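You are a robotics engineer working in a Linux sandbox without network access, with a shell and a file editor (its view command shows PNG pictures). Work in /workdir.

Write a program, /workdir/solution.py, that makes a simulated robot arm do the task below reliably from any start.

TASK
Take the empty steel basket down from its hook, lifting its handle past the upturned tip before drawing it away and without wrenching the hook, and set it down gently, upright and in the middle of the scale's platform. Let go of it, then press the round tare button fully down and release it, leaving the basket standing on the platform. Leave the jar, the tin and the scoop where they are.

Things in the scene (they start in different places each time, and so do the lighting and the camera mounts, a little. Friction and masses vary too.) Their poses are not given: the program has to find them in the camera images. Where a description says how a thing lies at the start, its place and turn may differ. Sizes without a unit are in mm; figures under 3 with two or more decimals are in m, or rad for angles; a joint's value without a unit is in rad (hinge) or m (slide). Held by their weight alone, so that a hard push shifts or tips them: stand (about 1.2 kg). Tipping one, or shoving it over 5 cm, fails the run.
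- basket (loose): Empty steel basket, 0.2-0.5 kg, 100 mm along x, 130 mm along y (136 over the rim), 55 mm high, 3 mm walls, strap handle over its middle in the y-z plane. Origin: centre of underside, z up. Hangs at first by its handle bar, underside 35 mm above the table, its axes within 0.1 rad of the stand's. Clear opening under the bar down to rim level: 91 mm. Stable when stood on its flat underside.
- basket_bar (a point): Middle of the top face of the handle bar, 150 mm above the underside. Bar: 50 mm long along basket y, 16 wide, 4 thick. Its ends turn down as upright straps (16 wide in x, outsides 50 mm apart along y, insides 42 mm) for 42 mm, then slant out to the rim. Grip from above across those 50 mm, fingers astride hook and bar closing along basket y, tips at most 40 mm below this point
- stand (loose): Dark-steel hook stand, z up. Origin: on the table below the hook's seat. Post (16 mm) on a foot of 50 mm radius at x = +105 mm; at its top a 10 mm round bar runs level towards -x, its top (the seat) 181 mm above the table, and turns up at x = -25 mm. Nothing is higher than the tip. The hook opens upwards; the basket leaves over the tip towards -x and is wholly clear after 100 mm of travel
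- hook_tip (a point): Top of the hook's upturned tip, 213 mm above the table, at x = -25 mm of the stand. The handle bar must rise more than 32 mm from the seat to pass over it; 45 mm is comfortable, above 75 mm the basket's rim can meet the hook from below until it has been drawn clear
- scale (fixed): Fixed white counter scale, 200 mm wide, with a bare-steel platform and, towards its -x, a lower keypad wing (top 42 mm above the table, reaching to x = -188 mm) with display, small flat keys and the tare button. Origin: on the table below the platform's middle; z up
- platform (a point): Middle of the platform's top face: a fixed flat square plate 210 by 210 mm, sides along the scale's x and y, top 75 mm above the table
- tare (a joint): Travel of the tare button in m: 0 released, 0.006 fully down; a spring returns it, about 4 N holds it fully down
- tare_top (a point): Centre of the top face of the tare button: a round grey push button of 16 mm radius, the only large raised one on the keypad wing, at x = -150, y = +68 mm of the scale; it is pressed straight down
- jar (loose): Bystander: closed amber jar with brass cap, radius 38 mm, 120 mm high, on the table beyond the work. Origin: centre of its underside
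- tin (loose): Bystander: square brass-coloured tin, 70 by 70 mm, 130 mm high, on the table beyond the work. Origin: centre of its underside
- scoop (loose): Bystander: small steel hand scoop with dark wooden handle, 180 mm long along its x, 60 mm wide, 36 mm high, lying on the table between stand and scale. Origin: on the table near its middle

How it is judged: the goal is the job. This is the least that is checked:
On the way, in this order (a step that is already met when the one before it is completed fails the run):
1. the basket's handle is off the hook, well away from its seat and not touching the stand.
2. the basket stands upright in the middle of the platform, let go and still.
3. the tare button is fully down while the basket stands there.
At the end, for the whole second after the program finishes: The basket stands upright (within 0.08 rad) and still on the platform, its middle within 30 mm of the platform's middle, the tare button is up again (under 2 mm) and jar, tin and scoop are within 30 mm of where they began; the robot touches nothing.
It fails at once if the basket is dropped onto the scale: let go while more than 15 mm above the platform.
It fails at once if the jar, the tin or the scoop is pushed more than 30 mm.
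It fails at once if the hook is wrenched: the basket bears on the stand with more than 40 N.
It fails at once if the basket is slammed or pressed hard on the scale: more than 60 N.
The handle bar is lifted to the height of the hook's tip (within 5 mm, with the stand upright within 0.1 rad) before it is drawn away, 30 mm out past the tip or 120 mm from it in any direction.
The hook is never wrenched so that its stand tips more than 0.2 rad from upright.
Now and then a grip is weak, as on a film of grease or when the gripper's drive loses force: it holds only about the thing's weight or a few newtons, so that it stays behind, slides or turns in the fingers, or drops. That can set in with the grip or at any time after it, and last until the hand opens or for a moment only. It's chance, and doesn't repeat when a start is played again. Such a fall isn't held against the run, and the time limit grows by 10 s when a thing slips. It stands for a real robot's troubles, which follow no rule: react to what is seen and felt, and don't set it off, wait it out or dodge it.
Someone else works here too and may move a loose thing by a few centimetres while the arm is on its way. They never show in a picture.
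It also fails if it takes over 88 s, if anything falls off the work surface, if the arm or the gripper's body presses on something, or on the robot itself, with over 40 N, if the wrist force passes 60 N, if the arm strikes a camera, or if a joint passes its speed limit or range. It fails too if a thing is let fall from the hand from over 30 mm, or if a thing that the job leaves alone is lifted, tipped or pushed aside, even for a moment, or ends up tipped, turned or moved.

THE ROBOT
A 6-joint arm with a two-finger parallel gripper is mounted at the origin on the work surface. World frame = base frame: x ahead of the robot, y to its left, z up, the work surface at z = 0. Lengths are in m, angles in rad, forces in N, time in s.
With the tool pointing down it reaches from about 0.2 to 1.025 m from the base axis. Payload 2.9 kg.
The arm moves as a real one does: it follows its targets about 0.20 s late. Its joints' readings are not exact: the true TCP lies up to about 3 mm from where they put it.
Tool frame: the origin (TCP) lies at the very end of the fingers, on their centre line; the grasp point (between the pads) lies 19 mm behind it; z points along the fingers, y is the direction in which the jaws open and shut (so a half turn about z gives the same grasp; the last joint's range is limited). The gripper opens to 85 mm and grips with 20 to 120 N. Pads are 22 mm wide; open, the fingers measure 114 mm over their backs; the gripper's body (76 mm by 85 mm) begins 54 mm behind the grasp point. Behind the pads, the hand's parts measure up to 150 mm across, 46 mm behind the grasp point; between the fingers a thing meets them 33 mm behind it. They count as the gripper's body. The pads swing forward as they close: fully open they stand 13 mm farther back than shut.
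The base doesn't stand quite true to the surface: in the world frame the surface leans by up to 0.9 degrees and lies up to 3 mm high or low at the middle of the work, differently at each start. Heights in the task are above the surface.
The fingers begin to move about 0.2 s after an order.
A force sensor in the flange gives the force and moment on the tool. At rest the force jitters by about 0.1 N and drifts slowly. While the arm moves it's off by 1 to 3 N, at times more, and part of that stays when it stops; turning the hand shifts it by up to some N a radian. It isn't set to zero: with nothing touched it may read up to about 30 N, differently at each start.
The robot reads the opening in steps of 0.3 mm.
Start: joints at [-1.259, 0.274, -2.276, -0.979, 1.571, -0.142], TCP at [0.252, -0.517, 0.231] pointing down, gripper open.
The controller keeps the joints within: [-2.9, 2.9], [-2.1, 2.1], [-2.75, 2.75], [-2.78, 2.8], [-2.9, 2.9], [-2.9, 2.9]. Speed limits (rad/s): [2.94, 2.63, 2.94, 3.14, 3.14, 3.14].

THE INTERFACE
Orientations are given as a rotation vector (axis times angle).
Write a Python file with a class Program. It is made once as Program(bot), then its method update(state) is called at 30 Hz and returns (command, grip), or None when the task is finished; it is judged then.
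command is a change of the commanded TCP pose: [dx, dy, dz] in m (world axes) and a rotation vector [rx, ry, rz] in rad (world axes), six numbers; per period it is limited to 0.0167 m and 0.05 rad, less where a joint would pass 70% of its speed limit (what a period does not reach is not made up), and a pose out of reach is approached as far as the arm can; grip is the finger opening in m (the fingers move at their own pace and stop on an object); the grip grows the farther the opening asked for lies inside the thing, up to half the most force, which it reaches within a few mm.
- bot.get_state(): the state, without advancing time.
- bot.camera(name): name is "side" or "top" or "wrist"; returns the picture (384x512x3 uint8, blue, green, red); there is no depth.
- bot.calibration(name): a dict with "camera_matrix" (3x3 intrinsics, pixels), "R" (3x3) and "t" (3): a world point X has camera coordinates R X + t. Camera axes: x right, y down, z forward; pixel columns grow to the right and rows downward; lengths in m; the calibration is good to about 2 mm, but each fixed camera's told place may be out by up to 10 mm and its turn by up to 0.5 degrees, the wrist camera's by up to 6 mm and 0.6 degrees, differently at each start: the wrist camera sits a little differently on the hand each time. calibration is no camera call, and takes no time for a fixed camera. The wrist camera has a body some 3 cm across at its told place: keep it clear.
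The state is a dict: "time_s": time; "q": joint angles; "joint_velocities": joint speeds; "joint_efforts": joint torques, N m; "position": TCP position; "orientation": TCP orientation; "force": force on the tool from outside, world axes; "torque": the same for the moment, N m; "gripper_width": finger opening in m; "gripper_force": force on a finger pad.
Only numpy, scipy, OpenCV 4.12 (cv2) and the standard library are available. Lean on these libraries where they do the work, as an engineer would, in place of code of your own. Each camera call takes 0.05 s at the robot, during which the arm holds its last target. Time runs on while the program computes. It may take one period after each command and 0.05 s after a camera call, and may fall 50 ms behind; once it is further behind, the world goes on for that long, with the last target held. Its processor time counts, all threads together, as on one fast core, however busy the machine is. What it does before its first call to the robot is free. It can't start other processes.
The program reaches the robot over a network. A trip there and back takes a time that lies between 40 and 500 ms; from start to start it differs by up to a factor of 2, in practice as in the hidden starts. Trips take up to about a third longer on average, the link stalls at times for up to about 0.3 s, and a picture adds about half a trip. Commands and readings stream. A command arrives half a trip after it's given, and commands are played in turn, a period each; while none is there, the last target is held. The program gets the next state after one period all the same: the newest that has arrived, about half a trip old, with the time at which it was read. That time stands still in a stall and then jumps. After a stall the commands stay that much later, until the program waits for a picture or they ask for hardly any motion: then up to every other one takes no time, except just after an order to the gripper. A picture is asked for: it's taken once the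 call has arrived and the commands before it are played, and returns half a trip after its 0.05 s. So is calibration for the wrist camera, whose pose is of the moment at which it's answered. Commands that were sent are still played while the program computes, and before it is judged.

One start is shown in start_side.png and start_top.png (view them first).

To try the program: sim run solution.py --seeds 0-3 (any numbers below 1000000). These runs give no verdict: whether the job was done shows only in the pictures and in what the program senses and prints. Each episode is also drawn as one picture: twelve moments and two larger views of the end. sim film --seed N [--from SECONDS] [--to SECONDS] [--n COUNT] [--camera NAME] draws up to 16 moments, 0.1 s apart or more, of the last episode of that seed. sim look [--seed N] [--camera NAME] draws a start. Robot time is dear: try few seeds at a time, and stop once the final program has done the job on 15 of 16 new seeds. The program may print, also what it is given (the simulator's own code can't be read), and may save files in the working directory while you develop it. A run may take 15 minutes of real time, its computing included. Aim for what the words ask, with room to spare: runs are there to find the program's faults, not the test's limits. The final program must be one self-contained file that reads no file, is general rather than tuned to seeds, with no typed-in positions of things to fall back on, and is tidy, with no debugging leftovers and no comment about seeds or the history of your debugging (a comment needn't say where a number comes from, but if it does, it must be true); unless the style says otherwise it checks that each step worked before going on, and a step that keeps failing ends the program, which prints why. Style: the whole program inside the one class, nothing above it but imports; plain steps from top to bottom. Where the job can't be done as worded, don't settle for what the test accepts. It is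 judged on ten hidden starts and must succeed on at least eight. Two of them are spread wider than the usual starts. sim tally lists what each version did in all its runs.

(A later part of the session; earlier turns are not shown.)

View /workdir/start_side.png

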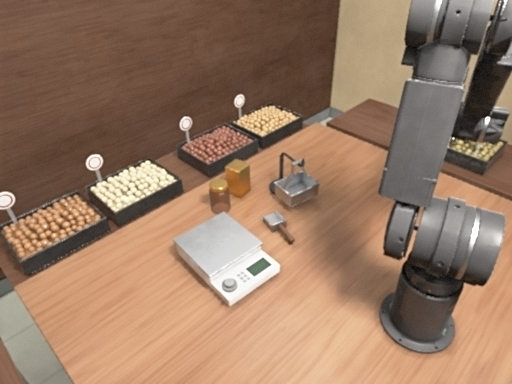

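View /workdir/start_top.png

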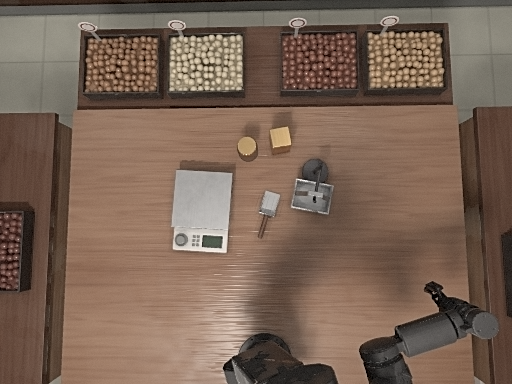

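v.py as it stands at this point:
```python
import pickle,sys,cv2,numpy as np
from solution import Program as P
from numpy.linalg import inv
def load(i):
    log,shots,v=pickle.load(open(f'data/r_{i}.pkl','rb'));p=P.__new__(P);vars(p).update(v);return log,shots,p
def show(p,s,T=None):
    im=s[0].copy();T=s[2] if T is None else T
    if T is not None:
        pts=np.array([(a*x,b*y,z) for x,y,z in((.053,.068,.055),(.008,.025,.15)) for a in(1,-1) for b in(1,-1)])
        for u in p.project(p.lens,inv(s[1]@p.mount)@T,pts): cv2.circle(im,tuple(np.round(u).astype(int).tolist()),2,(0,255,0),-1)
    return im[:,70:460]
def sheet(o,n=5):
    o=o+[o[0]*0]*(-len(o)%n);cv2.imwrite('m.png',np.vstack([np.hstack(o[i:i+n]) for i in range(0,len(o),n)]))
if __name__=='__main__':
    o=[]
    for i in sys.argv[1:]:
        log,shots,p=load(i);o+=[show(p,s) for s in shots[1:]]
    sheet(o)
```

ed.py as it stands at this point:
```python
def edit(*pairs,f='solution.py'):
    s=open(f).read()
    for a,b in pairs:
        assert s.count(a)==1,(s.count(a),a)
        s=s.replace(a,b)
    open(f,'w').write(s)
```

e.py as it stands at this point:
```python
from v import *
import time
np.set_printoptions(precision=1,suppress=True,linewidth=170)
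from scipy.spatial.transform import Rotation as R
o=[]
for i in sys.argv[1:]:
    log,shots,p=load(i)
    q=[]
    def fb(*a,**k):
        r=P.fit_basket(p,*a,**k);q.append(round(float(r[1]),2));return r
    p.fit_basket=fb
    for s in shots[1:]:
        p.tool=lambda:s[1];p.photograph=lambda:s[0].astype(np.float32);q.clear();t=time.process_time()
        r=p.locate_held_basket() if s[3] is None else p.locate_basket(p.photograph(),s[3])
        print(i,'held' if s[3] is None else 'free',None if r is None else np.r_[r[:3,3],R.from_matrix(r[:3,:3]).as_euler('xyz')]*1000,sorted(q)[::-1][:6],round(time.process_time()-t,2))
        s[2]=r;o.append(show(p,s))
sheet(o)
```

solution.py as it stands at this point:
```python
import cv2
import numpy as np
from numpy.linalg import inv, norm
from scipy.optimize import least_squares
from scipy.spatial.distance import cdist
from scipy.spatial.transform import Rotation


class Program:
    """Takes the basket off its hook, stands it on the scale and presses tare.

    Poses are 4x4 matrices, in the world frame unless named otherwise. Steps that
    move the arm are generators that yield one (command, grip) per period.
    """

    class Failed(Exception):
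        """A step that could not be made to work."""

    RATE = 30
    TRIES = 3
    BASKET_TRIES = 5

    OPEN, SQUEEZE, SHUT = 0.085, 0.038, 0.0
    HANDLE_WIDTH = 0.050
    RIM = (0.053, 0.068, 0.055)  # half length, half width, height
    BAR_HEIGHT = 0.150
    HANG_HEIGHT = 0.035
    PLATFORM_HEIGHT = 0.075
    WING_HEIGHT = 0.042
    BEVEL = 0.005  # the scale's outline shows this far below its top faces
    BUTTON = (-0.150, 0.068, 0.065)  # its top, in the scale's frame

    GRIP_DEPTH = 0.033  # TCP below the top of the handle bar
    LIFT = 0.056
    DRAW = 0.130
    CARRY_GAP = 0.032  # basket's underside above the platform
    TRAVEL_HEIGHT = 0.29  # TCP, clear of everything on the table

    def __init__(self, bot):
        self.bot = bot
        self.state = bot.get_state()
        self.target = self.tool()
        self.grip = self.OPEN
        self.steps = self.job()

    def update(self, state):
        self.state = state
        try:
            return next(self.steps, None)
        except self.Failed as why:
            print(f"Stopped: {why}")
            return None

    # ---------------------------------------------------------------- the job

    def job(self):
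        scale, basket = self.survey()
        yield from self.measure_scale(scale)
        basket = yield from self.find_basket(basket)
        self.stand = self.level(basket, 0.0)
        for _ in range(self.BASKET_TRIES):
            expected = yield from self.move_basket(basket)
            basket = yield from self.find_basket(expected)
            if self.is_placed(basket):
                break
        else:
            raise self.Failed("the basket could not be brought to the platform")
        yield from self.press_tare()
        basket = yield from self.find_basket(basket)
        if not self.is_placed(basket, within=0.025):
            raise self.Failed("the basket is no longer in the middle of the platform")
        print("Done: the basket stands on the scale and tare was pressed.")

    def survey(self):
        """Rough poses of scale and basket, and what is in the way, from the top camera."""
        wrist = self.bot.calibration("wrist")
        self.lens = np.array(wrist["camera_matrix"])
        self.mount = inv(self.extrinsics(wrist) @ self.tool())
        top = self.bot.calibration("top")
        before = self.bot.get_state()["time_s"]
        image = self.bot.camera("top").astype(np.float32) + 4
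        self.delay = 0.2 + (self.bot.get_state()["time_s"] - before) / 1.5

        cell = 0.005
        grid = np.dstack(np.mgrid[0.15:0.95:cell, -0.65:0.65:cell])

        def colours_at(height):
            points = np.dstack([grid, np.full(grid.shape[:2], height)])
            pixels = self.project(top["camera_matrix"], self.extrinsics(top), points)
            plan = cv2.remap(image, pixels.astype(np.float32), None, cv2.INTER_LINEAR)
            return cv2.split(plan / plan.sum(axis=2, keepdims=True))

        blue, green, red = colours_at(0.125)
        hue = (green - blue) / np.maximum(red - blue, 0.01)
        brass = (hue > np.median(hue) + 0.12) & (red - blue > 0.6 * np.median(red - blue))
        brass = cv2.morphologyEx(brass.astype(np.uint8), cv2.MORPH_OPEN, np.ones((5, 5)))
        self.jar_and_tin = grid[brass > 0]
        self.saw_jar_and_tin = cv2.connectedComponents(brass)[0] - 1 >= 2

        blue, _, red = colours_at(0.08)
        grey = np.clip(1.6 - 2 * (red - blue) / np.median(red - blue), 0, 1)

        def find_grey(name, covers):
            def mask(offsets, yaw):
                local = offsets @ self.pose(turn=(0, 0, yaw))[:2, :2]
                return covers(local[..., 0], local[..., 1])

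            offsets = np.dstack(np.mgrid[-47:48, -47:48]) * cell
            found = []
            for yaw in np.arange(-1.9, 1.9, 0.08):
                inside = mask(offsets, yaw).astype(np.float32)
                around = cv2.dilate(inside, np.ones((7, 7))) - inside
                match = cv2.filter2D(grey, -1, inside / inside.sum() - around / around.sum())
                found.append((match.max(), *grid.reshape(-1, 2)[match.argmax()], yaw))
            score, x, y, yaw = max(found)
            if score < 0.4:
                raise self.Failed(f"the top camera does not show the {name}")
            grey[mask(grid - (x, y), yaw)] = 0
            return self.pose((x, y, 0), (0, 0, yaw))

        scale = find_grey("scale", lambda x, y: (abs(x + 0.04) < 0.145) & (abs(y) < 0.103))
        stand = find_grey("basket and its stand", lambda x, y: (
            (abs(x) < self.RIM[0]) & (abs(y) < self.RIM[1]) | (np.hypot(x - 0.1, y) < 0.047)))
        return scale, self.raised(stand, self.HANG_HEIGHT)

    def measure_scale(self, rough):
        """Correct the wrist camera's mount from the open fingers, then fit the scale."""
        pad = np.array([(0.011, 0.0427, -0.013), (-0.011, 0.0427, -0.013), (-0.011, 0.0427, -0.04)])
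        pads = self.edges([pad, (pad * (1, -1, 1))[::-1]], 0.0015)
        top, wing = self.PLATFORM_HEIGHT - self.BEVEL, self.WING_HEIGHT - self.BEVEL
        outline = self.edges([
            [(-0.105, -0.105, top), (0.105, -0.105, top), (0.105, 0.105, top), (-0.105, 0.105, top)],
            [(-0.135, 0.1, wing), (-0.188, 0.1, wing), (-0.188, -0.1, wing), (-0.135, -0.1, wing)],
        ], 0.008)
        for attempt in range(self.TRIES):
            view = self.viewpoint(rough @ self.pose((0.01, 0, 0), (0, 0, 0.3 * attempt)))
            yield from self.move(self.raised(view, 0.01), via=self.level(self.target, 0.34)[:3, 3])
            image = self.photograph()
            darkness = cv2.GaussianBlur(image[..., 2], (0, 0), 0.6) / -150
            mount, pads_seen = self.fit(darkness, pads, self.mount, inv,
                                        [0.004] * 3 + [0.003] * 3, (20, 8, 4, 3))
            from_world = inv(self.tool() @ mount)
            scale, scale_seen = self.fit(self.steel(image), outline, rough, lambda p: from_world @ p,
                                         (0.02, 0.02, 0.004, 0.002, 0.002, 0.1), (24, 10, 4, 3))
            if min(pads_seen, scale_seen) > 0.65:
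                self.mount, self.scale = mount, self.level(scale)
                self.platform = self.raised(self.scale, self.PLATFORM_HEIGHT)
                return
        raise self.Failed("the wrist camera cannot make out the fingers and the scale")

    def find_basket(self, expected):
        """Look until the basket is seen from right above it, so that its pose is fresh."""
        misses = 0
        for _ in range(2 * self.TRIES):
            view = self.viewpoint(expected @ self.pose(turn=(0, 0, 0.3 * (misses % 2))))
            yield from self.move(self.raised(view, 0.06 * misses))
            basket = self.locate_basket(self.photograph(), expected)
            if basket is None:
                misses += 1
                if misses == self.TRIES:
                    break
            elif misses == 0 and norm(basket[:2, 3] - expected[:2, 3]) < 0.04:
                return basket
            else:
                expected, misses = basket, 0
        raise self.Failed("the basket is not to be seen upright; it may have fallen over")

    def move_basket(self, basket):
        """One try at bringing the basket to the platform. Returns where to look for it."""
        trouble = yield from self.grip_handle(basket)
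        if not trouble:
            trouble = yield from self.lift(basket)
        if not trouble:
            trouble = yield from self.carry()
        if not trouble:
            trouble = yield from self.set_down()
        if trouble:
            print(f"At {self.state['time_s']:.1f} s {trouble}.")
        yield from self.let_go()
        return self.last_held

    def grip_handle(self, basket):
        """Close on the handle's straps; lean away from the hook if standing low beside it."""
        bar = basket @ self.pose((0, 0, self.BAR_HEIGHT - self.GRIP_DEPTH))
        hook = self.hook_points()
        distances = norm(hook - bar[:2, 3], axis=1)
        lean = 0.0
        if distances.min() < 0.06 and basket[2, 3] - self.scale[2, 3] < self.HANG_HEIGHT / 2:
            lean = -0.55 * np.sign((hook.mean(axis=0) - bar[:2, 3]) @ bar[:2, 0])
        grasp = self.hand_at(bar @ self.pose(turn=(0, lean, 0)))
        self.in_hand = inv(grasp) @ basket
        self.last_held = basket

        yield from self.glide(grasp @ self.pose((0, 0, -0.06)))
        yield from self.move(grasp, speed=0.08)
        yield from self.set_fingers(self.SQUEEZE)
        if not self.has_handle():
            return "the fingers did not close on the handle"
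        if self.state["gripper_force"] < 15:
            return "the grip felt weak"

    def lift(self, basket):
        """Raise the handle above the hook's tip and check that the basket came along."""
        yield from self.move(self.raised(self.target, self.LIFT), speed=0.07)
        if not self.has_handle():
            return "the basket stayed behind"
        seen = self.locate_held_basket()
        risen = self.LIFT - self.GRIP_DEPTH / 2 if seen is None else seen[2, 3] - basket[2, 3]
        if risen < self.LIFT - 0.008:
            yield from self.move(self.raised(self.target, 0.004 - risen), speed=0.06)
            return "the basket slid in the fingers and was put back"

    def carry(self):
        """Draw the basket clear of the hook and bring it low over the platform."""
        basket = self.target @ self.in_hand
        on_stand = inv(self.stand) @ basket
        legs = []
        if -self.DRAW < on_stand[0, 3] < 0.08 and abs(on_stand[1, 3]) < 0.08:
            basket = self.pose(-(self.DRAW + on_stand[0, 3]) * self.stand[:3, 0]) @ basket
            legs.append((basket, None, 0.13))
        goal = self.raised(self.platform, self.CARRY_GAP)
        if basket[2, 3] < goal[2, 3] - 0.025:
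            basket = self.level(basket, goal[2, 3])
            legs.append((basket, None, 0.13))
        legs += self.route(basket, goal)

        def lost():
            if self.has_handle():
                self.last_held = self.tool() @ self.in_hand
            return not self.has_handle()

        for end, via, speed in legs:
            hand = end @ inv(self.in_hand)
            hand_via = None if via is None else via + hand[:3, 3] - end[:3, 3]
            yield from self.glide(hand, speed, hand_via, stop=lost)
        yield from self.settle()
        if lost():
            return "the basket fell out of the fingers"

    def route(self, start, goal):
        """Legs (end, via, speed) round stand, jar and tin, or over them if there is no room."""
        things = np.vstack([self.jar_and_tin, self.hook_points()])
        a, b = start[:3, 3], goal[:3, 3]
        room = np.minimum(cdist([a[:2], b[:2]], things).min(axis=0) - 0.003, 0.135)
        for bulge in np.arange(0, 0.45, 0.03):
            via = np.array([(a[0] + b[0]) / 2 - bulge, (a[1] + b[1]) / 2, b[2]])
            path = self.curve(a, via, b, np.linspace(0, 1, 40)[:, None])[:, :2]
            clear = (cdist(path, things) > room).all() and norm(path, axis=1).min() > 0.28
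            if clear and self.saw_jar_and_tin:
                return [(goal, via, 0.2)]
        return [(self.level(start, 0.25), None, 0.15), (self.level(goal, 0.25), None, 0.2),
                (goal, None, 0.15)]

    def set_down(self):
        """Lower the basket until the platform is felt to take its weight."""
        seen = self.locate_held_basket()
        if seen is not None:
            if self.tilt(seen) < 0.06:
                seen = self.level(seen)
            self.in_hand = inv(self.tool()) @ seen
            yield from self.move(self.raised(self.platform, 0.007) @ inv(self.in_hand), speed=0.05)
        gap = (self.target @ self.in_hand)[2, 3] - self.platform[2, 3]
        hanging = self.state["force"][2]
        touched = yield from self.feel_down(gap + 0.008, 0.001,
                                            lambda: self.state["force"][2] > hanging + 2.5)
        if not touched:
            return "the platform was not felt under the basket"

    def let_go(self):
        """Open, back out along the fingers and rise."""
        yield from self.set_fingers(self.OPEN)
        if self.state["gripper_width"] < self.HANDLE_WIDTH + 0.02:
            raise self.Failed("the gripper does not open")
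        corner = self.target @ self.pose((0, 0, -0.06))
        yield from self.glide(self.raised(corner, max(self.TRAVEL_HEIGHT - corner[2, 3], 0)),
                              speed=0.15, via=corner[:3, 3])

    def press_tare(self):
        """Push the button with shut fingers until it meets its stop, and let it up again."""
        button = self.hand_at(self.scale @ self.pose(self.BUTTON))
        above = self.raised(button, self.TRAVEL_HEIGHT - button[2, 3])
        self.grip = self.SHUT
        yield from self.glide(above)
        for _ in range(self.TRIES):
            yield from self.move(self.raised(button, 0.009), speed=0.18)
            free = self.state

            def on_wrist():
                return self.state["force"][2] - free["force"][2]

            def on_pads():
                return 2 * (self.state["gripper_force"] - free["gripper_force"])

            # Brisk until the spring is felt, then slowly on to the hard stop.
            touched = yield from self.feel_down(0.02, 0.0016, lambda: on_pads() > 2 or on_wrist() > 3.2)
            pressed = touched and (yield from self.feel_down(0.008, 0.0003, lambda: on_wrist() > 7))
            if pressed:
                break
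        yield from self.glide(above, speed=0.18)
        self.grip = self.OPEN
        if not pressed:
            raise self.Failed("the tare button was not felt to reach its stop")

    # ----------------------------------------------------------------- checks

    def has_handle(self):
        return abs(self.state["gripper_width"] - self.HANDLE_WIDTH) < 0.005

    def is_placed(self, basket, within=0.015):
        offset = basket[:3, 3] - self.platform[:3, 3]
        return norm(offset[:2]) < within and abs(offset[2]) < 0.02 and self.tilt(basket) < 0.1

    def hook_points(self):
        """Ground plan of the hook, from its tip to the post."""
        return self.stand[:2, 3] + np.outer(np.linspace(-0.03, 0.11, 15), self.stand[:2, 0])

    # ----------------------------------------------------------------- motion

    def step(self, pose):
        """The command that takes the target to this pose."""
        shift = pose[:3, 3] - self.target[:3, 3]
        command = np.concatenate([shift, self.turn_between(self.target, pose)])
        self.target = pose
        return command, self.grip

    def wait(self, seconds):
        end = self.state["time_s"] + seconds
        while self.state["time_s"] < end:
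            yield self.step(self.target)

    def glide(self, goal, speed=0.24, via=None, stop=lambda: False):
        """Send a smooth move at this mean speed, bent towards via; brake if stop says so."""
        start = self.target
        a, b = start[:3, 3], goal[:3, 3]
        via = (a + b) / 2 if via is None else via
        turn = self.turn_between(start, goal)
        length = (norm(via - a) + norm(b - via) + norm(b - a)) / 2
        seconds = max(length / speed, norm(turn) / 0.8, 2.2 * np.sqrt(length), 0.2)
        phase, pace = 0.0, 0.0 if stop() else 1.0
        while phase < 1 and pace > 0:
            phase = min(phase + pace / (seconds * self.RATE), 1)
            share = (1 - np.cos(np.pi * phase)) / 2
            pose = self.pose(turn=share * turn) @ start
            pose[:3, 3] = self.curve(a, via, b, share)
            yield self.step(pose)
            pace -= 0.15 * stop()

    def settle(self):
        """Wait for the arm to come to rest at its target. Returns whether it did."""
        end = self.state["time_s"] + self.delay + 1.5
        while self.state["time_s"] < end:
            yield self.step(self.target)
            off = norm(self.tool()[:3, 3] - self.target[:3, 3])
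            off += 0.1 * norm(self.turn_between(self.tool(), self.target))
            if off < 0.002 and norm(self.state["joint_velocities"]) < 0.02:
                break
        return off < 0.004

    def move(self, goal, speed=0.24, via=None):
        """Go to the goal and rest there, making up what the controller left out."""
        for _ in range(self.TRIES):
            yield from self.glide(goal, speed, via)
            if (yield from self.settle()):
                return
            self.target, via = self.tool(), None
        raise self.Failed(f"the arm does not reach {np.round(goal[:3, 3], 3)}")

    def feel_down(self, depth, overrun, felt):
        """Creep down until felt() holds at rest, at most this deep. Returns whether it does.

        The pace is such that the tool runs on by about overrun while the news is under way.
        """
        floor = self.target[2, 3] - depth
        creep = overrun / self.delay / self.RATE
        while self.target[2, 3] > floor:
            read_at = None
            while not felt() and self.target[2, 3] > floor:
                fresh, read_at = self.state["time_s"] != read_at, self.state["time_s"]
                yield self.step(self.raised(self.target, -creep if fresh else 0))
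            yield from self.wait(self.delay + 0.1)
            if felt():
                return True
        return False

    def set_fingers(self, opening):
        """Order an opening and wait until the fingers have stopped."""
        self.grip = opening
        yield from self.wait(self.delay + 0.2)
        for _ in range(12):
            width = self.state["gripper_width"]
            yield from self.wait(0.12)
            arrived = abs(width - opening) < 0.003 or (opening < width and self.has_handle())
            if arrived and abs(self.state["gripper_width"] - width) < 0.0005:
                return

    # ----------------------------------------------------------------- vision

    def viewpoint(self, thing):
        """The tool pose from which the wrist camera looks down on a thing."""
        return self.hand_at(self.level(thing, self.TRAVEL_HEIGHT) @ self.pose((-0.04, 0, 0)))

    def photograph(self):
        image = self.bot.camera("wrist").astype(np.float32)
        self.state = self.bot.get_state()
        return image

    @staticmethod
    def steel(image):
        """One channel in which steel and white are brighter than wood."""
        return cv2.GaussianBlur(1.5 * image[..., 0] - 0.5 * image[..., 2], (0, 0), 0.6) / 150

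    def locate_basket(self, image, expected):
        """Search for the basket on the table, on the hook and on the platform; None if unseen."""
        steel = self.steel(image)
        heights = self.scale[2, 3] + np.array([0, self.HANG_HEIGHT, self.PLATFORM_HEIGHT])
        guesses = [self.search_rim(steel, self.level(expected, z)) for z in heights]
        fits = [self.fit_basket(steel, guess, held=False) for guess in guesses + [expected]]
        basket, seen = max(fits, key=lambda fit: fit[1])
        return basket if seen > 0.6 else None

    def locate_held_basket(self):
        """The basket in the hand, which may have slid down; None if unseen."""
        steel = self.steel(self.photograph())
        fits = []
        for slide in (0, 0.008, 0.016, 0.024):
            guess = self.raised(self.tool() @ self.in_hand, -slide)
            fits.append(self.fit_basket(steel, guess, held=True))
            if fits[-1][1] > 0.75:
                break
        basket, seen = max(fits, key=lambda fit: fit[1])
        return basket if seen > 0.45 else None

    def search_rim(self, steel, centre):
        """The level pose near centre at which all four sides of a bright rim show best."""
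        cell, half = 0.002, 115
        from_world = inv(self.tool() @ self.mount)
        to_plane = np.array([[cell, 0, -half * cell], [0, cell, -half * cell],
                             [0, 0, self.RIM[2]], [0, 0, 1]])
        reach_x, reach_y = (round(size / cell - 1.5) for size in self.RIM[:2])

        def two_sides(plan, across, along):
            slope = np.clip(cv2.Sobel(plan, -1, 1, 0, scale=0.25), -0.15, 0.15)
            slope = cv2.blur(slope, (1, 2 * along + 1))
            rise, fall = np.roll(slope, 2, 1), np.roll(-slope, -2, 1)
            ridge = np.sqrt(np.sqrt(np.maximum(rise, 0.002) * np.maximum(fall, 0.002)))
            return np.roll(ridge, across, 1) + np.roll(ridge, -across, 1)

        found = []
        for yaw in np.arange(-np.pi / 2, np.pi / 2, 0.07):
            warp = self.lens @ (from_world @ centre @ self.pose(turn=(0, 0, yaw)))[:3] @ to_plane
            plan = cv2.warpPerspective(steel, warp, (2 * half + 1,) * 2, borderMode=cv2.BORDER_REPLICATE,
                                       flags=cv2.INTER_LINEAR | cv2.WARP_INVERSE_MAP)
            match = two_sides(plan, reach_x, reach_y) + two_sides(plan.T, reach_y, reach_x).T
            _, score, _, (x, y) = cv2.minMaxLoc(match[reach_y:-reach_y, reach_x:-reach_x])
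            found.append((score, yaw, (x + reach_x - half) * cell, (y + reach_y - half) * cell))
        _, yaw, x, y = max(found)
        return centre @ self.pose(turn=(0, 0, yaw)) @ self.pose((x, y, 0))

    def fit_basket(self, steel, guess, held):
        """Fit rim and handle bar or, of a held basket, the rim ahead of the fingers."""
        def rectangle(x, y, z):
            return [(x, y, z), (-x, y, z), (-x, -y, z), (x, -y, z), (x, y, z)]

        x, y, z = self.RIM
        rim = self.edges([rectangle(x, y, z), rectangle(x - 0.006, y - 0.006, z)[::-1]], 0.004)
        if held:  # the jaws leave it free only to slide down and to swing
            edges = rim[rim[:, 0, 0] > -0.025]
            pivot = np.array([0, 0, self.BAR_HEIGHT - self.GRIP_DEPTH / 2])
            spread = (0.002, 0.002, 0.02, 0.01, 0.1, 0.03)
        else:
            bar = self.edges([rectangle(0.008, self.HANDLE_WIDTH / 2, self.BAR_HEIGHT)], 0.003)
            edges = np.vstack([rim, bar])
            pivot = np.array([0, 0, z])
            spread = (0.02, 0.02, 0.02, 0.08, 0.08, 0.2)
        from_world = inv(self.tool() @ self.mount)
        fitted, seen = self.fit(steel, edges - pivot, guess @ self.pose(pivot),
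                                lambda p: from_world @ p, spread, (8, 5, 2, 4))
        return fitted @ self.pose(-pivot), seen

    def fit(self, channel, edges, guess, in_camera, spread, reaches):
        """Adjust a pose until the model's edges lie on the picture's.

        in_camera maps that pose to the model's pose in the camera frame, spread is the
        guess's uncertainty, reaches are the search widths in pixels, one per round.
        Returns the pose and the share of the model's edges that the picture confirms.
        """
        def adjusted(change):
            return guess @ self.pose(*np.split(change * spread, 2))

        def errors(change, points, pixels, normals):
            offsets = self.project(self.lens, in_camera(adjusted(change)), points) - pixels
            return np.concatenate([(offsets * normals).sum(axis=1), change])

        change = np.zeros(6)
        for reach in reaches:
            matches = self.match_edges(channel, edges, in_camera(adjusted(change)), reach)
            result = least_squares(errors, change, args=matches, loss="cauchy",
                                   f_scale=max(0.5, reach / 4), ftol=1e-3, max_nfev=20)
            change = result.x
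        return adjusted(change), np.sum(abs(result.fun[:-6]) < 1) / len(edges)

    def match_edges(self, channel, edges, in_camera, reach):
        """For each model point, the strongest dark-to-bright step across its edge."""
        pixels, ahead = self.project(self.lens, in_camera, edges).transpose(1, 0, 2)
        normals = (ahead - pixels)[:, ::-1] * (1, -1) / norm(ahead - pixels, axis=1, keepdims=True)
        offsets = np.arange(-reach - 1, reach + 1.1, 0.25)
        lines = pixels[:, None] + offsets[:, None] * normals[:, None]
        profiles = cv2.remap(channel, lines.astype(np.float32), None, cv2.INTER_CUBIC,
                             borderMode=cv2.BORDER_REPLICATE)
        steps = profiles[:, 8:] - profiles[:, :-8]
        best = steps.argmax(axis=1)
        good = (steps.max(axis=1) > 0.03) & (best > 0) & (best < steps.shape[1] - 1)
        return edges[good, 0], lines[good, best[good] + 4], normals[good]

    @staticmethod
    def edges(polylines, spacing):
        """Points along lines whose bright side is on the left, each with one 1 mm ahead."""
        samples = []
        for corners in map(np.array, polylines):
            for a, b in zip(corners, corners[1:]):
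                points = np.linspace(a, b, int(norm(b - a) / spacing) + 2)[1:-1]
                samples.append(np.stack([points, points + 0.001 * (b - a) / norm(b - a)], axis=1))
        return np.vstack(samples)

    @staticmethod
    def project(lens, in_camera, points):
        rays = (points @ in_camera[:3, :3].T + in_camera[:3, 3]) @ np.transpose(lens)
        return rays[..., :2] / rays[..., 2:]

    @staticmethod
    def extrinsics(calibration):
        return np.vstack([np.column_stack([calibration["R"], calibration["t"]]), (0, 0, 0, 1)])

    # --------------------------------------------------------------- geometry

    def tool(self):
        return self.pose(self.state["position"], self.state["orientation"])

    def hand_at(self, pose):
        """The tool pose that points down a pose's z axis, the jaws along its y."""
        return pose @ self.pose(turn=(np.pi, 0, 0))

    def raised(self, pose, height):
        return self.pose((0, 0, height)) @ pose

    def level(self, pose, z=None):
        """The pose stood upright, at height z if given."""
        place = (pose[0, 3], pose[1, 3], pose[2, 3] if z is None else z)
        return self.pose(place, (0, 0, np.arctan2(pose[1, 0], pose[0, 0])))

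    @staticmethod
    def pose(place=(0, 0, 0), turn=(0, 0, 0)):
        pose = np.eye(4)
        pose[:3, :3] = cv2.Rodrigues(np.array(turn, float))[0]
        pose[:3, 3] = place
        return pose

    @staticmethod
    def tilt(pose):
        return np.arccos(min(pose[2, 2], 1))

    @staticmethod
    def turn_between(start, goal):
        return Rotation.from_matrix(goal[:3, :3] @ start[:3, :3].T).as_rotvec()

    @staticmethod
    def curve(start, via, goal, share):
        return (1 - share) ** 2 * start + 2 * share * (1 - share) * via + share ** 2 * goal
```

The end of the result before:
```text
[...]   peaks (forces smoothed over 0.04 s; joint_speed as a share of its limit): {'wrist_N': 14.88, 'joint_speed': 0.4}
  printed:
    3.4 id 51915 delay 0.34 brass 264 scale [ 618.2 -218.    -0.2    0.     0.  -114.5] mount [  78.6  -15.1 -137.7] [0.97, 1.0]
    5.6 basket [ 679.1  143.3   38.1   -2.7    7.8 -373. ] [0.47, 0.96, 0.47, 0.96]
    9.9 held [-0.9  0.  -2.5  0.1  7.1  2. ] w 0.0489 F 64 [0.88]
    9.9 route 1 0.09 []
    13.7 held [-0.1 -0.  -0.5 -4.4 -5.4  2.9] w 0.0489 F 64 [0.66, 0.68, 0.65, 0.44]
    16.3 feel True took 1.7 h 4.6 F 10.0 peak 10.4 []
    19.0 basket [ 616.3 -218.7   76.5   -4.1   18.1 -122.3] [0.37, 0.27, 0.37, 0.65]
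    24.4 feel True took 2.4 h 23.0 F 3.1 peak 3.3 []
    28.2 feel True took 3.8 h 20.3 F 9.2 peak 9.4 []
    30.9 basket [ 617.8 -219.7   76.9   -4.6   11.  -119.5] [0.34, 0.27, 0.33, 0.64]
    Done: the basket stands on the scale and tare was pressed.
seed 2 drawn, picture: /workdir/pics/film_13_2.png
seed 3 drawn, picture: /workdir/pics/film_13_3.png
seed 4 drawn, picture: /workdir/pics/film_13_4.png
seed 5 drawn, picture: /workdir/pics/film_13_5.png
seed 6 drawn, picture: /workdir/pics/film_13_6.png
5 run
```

```bash
cd /workdir; python3 - <<'E'
from v import *
o=[]
for k in (3,4):
  for i in (3912,118037,22629,51915):
    log,shots,p=load(i);im=show(p,shots[k]);o.append(cv2.resize(im[(110 if k==3 else 20):,70:320][:210],None,fx=2,fy=2,interpolation=cv2.INTER_CUBIC))
sheet(o,4)
E
```

View /workdir/m.png

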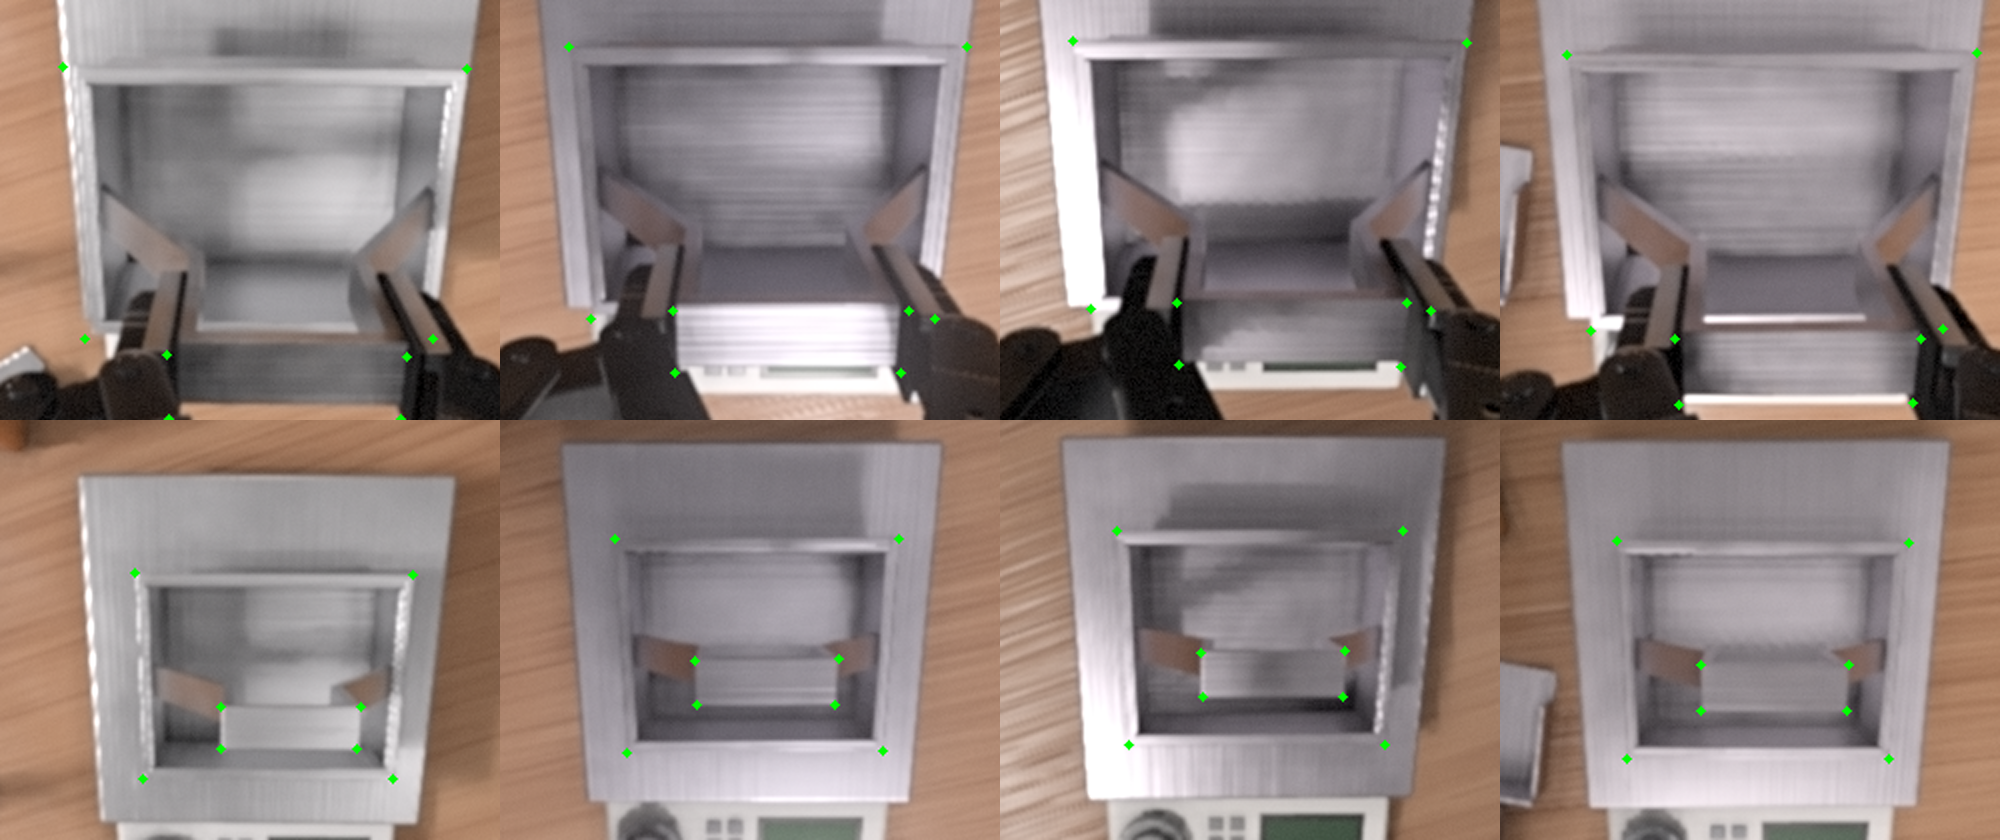

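```bash
cd /workdir; python3 - <<'E'
from ed import edit
s=open('solution.py').read()
def between(a,b): return s[s.index(a):s.index(b)]
edit(
(between('            rise, fall = np.roll','        found = []\n        for yaw in np.arange(-np.pi'),'''            rise = np.sqrt(np.maximum(np.roll(slope, 2, 1), 0))
            fall = np.sqrt(np.maximum(np.roll(-slope, -2, 1), 0))
            both = 0.7 * np.minimum(rise, fall)  # the outer edge counts only with the inner
            return np.roll(fall + both, across, 1) + np.roll(rise + both, -across, 1)

'''),
('''        rim = self.edges([rectangle(x, y, z), rectangle(x - 0.006, y - 0.006, z)[::-1]], 0.004)
''','''        lines = [rectangle(x - 0.006, y - 0.006, z)[::-1]]
        if norm(guess[:2, 3] - self.platform[:2, 3]) > 0.08:  # the outer edge is lost against steel
            lines.append(rectangle(x, y, z))
        rim = self.edges(lines, 0.004)
'''),
('CARRY_GAP = 0.032','CARRY_GAP = 0.027'),
('''            return "the basket slid in the fingers and was put back"
''','''            return "the basket slid in the fingers and was put back"
        self.hold_as(seen)
'''),
(between('''        seen = self.locate_held_basket()
        if seen is not None:''','        gap = (self.target @'),'''        seen = self.locate_held_basket()
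        if seen is not None:
            gap = 0.011
            if norm(seen[:3, 3] - (self.tool() @ self.in_hand)[:3, 3]) > 0.004:
                self.hold_as(seen)
                gap = 0.015
            yield from self.move(self.raised(self.platform, gap) @ inv(self.in_hand), speed=0.04)
'''),
('''    def let_go(self):''','''    def hold_as(self, seen):
        """Note how the basket sits in the hand; a slight tilt is taken for noise."""
        self.in_hand = inv(self.tool()) @ (self.level(seen) if self.tilt(seen) < 0.05 else seen)

    def let_go(self):'''),
('self.raised(button, 0.009)','self.raised(button, 0.010)'))
E
python3 e.py 52257 14723 3912 47267 118037 22629 51915
cat > drop.py <<'E'

Dev=Program
class Program(Dev):
    PLAN=PLAN_
    left=None
    def update(s,st):
        r=super().update(st)
        if r is None: return r
        if s.left is None and s.grip==s.SQUEEZE:
            if not hasattr(s,'p0'): s.p0=s.target[:3,3].copy()
            k,v=s.PLAN[s.id];p=s.target[:3,3]
            if (k=='up' and p[2]-s.p0[2]>v) or (k=='out' and norm((p-s.p0)[:2])>v) or (k=='to' and norm(p[:2]-s.platform[:2,3])<v):
                s.left=16;s.p('DROP',k,v)
        if s.left:
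            s.left-=1
            if s.grip==s.SQUEEZE: return r[0],.053
        return r
E
(cat solution.py tail.py; echo "PLAN_={52257:('up',.01),14723:('out',.04),3912:('to',.27),47267:('to',.14),118037:('to',.09),22629:('out',.1)}"; cat drop.py) > devdrop.py; sim run devdrop.py --seeds 0-5
```

```text
52257 free [ 658.1  198.8   40.2   11.3   -2.3 -673.5] [0.92, 0.91, 0.51, 0.49] 0.22
52257 held [ 657.2  199.3   92.9   12.7   -0.3 -675.2] [0.89] 0.01
52257 held [ 607.8 -194.8  102.3    2.4   10.1  164. ] [0.84] 0.01
52257 free [ 608.1 -196.3   77.3    7.5   -3.   165.1] [0.93, 0.93, 0.42, 0.39] 0.18
52257 free [ 609.  -196.8   78.1    5.8   -4.3  164.5] [0.97, 0.96, 0.36, 0.3] 0.19
14723 free [ 527.2 -329.6   37.1    1.2   15.   568.8] [0.91, 0.52, 0.49, 0.47] 0.19
14723 held [ 527.4 -328.6   91.6    4.8   19.7  568.1] [0.88] 0.01
14723 held [591.9 267.5 100.3   5.1  -9.1 -52.4] [0.82] 0.01
14723 free [589.8 267.6  75.9  -4.4   6.6 -60.5] [1.0, 1.0, 0.49, 0.41] 0.18
14723 free [590.7 267.8  76.7  -4.1   8.2 -62.8] [0.99, 0.99, 0.61, 0.58] 0.18
3912 free [ 492.7  132.5   35.5    7.8   -9.4 -679.9] [0.89, 0.88, 0.55, 0.4] 0.2
3912 held [ 491.8  133.4   90.    17.7   -5.9 -682.8] [0.73, 0.72, 0.72, 0.72] 0.04
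3912 held [ 606.6 -207.4  116.7   -1.    22.3 -303.7] [0.87] 0.01
3912 free [ 596.8 -213.3   73.     3.    -3.6 -304. ] [0.87, 0.66, 0.59, 0.43] 0.18
3912 free [ 597.1 -213.7   73.4    2.4   -5.3 -303.5] [0.91, 0.9, 0.37, 0.34] 0.18
47267 free [ 449.9 -181.2   29.3   -0.   -12.8  -31.9] [0.93, 0.93, 0.6, 0.53] 0.19
47267 held [ 450.2 -181.    84.   -12.6   -8.8  -28.9] [0.91] 0.01
47267 held [ 580.7  203.4  121.1   -0.3   40.9 -233. ] [0.96] 0.01
47267 free [ 567.9  210.9   74.3    4.3  -13.5 -231.6] [0.94, 0.63, 0.47, 0.31] 0.19
47267 free [ 568.1  211.    74.1    5.9  -15.7 -233.4] [0.96, 0.95, 0.45, 0.25] 0.19
118037 free [624.1 248.1  38.   -4.8   3.9  55.6] [0.93, 0.8, 0.45, 0.45] 0.21
118037 held [622.2 247.5  91.5  -5.   23.3  55.1] [0.89] 0.02
118037 held [ 597.6 -234.7  116.1    0.8   -2.6 -216.4] [1.0] 0.02
118037 free [ 595.9 -239.4   80.1   -7.2    5.3 -212.3] [0.97, 0.97, 0.37, 0.34] 0.2
118037 free [ 596.3 -239.9   80.8   -7.7    8.3 -211.9] [0.98, 0.98, 0.61, 0.29] 0.18
22629 free [ 668.7 -141.7   33.4    6.5   -0.9 -404.4] [0.91, 0.91, 0.47, 0.44] 0.18
22629 held [ 667.8 -141.2   86.4    8.7   -7.8 -409.2] [0.83] 0.01
22629 held [ 607.2  255.8  107.     1.3   -0.4 -321.3] [0.75, 0.75, 0.75, 0.72] 0.04
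22629 free [ 607.8  254.3   77.1    8.5    2.3 -321.3] [0.81, 0.81, 0.59, 0.33] 0.19
22629 free [ 609.1  254.3   78.3    9.1    1.1 -319.6] [0.79, 0.79, 0.62, 0.43] 0.19
51915 free [ 679.1  143.3   38.1   -3.     7.9 -372.9] [0.96, 0.95, 0.44, 0.23] 0.19
51915 held [ 677.9  143.1   90.9   -4.7   17.2 -371.2] [0.88] 0.01
51915 held [ 617.6 -217.   106.3   -2.3   43.7 -141.5] [0.84, 0.7, 0.7] 0.03
51915 free [ 617.  -218.2   78.5   -1.3   16.9 -117.7] [0.95, 0.51, 0.37, 0.29] 0.19
51915 free [ 618.4 -219.3   79.    -2.5    9.9 -117.8] [0.97, 0.97, 0.34, 0.28] 0.19
seed 0: ran (42.23 s, 0.93 s of it while the program computed)
  peaks (forces smoothed over 0.04 s; joint_speed as a share of its limit): {'wrist_N': 20.75, 'joint_speed': 0.44}
  printed:
    3.4 id 52257 delay 0.32 brass 309 scale [ 608.4 -195.3    1.4    0.     0.   160.5] mount [  81.9  -14.9 -140.3] [0.97, 1.0]
    5.8 basket [ 658.1  198.7   40.3   11.3   -2.4 -674.4] [0.5, 0.91, 0.49, 0.91]
    8.8 DROP up 0.01 []
    At 9.7 s the basket stayed behind.
    12.4 basket [ 652.6  195.7   40.1   -9.7   -4.6 -673.7] [0.51, 0.92, 0.47, 0.92]
    16.5 held [-3.5  5.4 -4.   3.3 37.1  7.2] w 0.0493 F 63 [0.73, 0.7, 0.71, 0.71]
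    16.5 route 1 0.18 []
    20.7 held [ 2.9  0.6  1.1  4.4 -1.4 -1.7] w 0.0493 F 63 [0.87]
    25.8 feel True took 4.3 h -0.0 F 11.2 peak 11.3 []
    28.5 basket [ 611.  -195.    76.8    6.6   -4.8  156.9] [0.4, 0.37, 0.93, 0.52]
    34.9 feel True took 3.3 h 19.0 F 3.1 peak 3.0 []
    38.0 feel True took 3.2 h 16.5 F 8.5 peak 8.5 []
    40.7 basket [ 612.1 -195.6   78.     6.3   -3.9  156.3] [0.41, 0.4, 0.87, 0.87]
    Done: the basket stands on the scale and tare was pressed.
seed 1: ran (58.78 s, 1.23 s of it while the program computed)
  peaks (forces smoothed over 0.04 s; joint_speed as a share of its limit): {'wrist_N': 14.76, 'joint_speed': 0.66}
  printed:
    4.9 id 14723 delay 0.34 brass 263 scale [589.8 267.8  -1.8   0.    0.  -58.6] mount [  81.    -9.3 -141.2] [0.95, 1.0]
    8.2 basket [ 527.2 -329.6   37.1    1.2   15.1  569. ] [0.52, 0.9, 0.48, 0.49]
    12.8 held [ 1.   0.6 -0.9  1.   1.5 -0.2] w 0.0489 F 65 [0.88]
    12.8 route 1 0.24 []
    13.1 DROP out 0.04 []
    At 14.7 s the basket fell out of the fingers.
    17.3 basket [ 459.4 -348.7    2.6    3.1   17.6  496.3] [0.95, 0.46, 0.34, 0.11]
    18.8 basket [ 460.1 -348.5    3.     1.5   17.   495.6] [0.97, 0.32, 0.47, 0.97]
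    23.4 held [-0.1  0.3 -1.6 -2.5 17.4 -2.1] w 0.0486 F 62 [0.94]
    23.4 route 1 0.18 []
    30.2 held [ 0.7 -0.4 -0.4 -1.8 13.6  2.5] w 0.0486 F 63 [0.83]
    38.9 feel True took 3.5 h 3.1 F 8.6 peak 8.9 []
    44.0 basket [590.7 263.   42.7 -53.2 -85.2 -35.7] [0.5, 0.67, 0.48, 0.17]
    45.4 basket [591.3 267.5  76.3  -4.5   7.4 -49.4] [0.41, 0.46, 1.0, 1.0]
    51.1 feel True took 2.8 h 22.5 F 3.1 peak 3.2 []
    54.5 feel True took 3.4 h 20.1 F 8.8 peak 9.0 []
    57.2 basket [592.  267.5  76.7  -4.8   7.7 -49.9] [0.38, 0.31, 0.99, 0.99]
    Done: the basket stands on the scale and tare was pressed.
seed 2: ran (24.63 s, 0.93 s of it while the program computed)
  peaks (forces smoothed over 0.04 s; joint_speed as a share of its limit): {'wrist_N': 15.56, 'joint_speed': 0.33}
  printed:
    3.2 id 3912 delay 0.29 brass 225 scale [ 596.9 -211.6   -2.1    0.     0.  -304.6] mount [  83.3  -14.3 -142.6] [0.95, 1.0]
    5.4 basket [ 492.7  132.5   35.5    7.8   -9.4 -679.9] [0.55, 0.89, 0.4, 0.88]
    9.8 held [-1.8  0.5 -1.2  3.3  9.  -2. ] w 0.0489 F 64 [0.73, 0.72, 0.73, 0.72]
    9.8 route 1 0.24 []
    12.4 DROP to 0.27 []
    At 15.2 s the basket fell out of the fingers.
    20.1 basket None [0.32, 0.3, 0.27, 0.21]
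    21.6 basket None [0.26, 0.41, 0.27, 0.2]
    23.1 basket None [0.3, 0.34, 0.2, 0.23]
    Stopped: the basket is not to be seen upright; it may have fallen over
seed 3: ran (51.68 s, 1.12 s of it while the program computed)
  peaks (forces smoothed over 0.04 s; joint_speed as a share of its limit): {'wrist_N': 24.2, 'joint_speed': 0.36}
  printed:
    4.7 id 47267 delay 0.35 brass 281 scale [ 564.4  211.3   -3.7    0.     0.  -235. ] mount [  78.3  -13.6 -139.6] [0.97, 0.99]
    7.1 basket [ 449.9 -181.2   29.3   -0.   -12.8  -31.9] [0.6, 0.93, 0.53, 0.93]
    11.9 held [ 0.3  0.5 -1.2 -1.2  5.4  1.9] w 0.0489 F 64 [0.89]
    11.9 route 1 0.09 []
    14.5 DROP to 0.14 []
    At 17.2 s the basket fell out of the fingers.
    22.1 basket [497.9 130.3  70.9   5.7 -15.5 -83. ] [0.53, 0.49, 0.83, 0.13]
    23.9 basket [498.4 129.8  71.7   0.7 -15.5 -81.4] [0.59, 0.46, 0.93, 0.93]
    28.4 held [-2.1  0.5  0.1  2.  34.9 -1.3] w 0.0493 F 63 [0.78]
    28.4 route 1 0.0 []
    30.0 held [ 1.1 -0.1  0.8 -0.3  8.6  2.7] w 0.0493 F 63 [0.97]
    34.6 feel True took 3.8 h 2.2 F 12.6 peak 12.8 []
    37.2 basket [ 567.   211.    74.3    5.5  -14.8 -234.7] [0.3, 0.51, 0.94, 0.93]
    43.6 feel True took 3.6 h 18.9 F 3.0 peak 3.2 []
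    47.4 feel True took 3.7 h 16.3 F 8.5 peak 8.7 []
    50.1 basket [ 567.1  210.8   73.4    5.9  -13.5 -237.9] [0.37, 0.51, 0.97, 0.98]
    Done: the basket stands on the scale and tare was pressed.
seed 4: ran (37.62 s, 0.74 s of it while the program computed)
  peaks (forces smoothed over 0.04 s; joint_speed as a share of its limit): {'wrist_N': 44.1, 'joint_speed': 0.41}
  printed:
    3.1 id 118037 delay 0.31 brass 285 scale [ 595.7 -238.3    0.5    0.     0.  -218.5] mount [  77.7  -13.6 -146.9] [0.97, 1.0]
    5.7 basket [624.1 248.   37.9  -4.7   3.6  55.3] [0.44, 0.94, 0.5, 0.82]
    9.8 held [-1.6  0.3 -1.7 -0.1 18.1 -0.2] w 0.0489 F 64 [0.88]
    9.8 route 1 0.0 []
    12.5 DROP to 0.09 []
    15.2 held [   7.9    4.1  -12.5   -1.3   19.3 -210.1] w 0.0467 F 61 [0.21, 0.81]
    20.3 feel True took 2.4 h 15.8 F 8.1 peak 8.5 []
    24.9 basket [ 594.  -242.8   80.2   -7.6    7.5 -213.1] [0.41, 0.36, 0.96, 0.96]
    30.0 feel True took 2.2 h 23.5 F 2.9 peak 2.7 []
    33.4 feel True took 3.5 h 20.7 F 9.4 peak 9.6 []
    36.1 basket [ 594.7 -243.1   80.8   -7.     5.3 -217.2] [0.36, 0.4, 0.95, 0.95]
    Done: the basket stands on the scale and tare was pressed.
seed 5: ran (20.68 s, 0.95 s of it while the program computed)
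  peaks (forces smoothed over 0.04 s; joint_speed as a share of its limit): {'wrist_N': 17.68, 'joint_speed': 0.36}
  printed:
    4.8 id 22629 delay 0.33 brass 298 scale [ 608.1  255.4    2.1    0.     0.  -321.6] mount [  74.5  -14.6 -144.8] [0.95, 0.95]
    7.1 basket [ 668.7 -141.7   33.4    6.5   -0.9 -404.4] [0.44, 0.91, 0.47, 0.91]
    11.3 held [-1.2  0.7 -2.3  3.6 -3.4 -3.8] w 0.0489 F 63 [0.83]
    11.3 route 1 0.12 []
    11.9 DROP out 0.1 []
    At 13.5 s the basket fell out of the fingers.
    16.1 basket None [0.19, 0.19, 0.29, 0.13]
    17.6 basket None [0.21, 0.2, 0.23, 0.15]
    19.1 basket None [0.27, 0.23, 0.34, 0.15]
    Stopped: the basket is not to be seen upright; it may have fallen over
seed 0 drawn, picture: /workdir/pics/film_19_0.png
seed 1 drawn, picture: /workdir/pics/film_19_1.png
seed 2 drawn, picture: /workdir/pics/film_19_2.png
seed 3 drawn, picture: /workdir/pics/film_19_3.png
seed 4 drawn, picture: /workdir/pics/film_19_4.png
seed 5 drawn, picture: /workdir/pics/film_19_5.png
6 run
```

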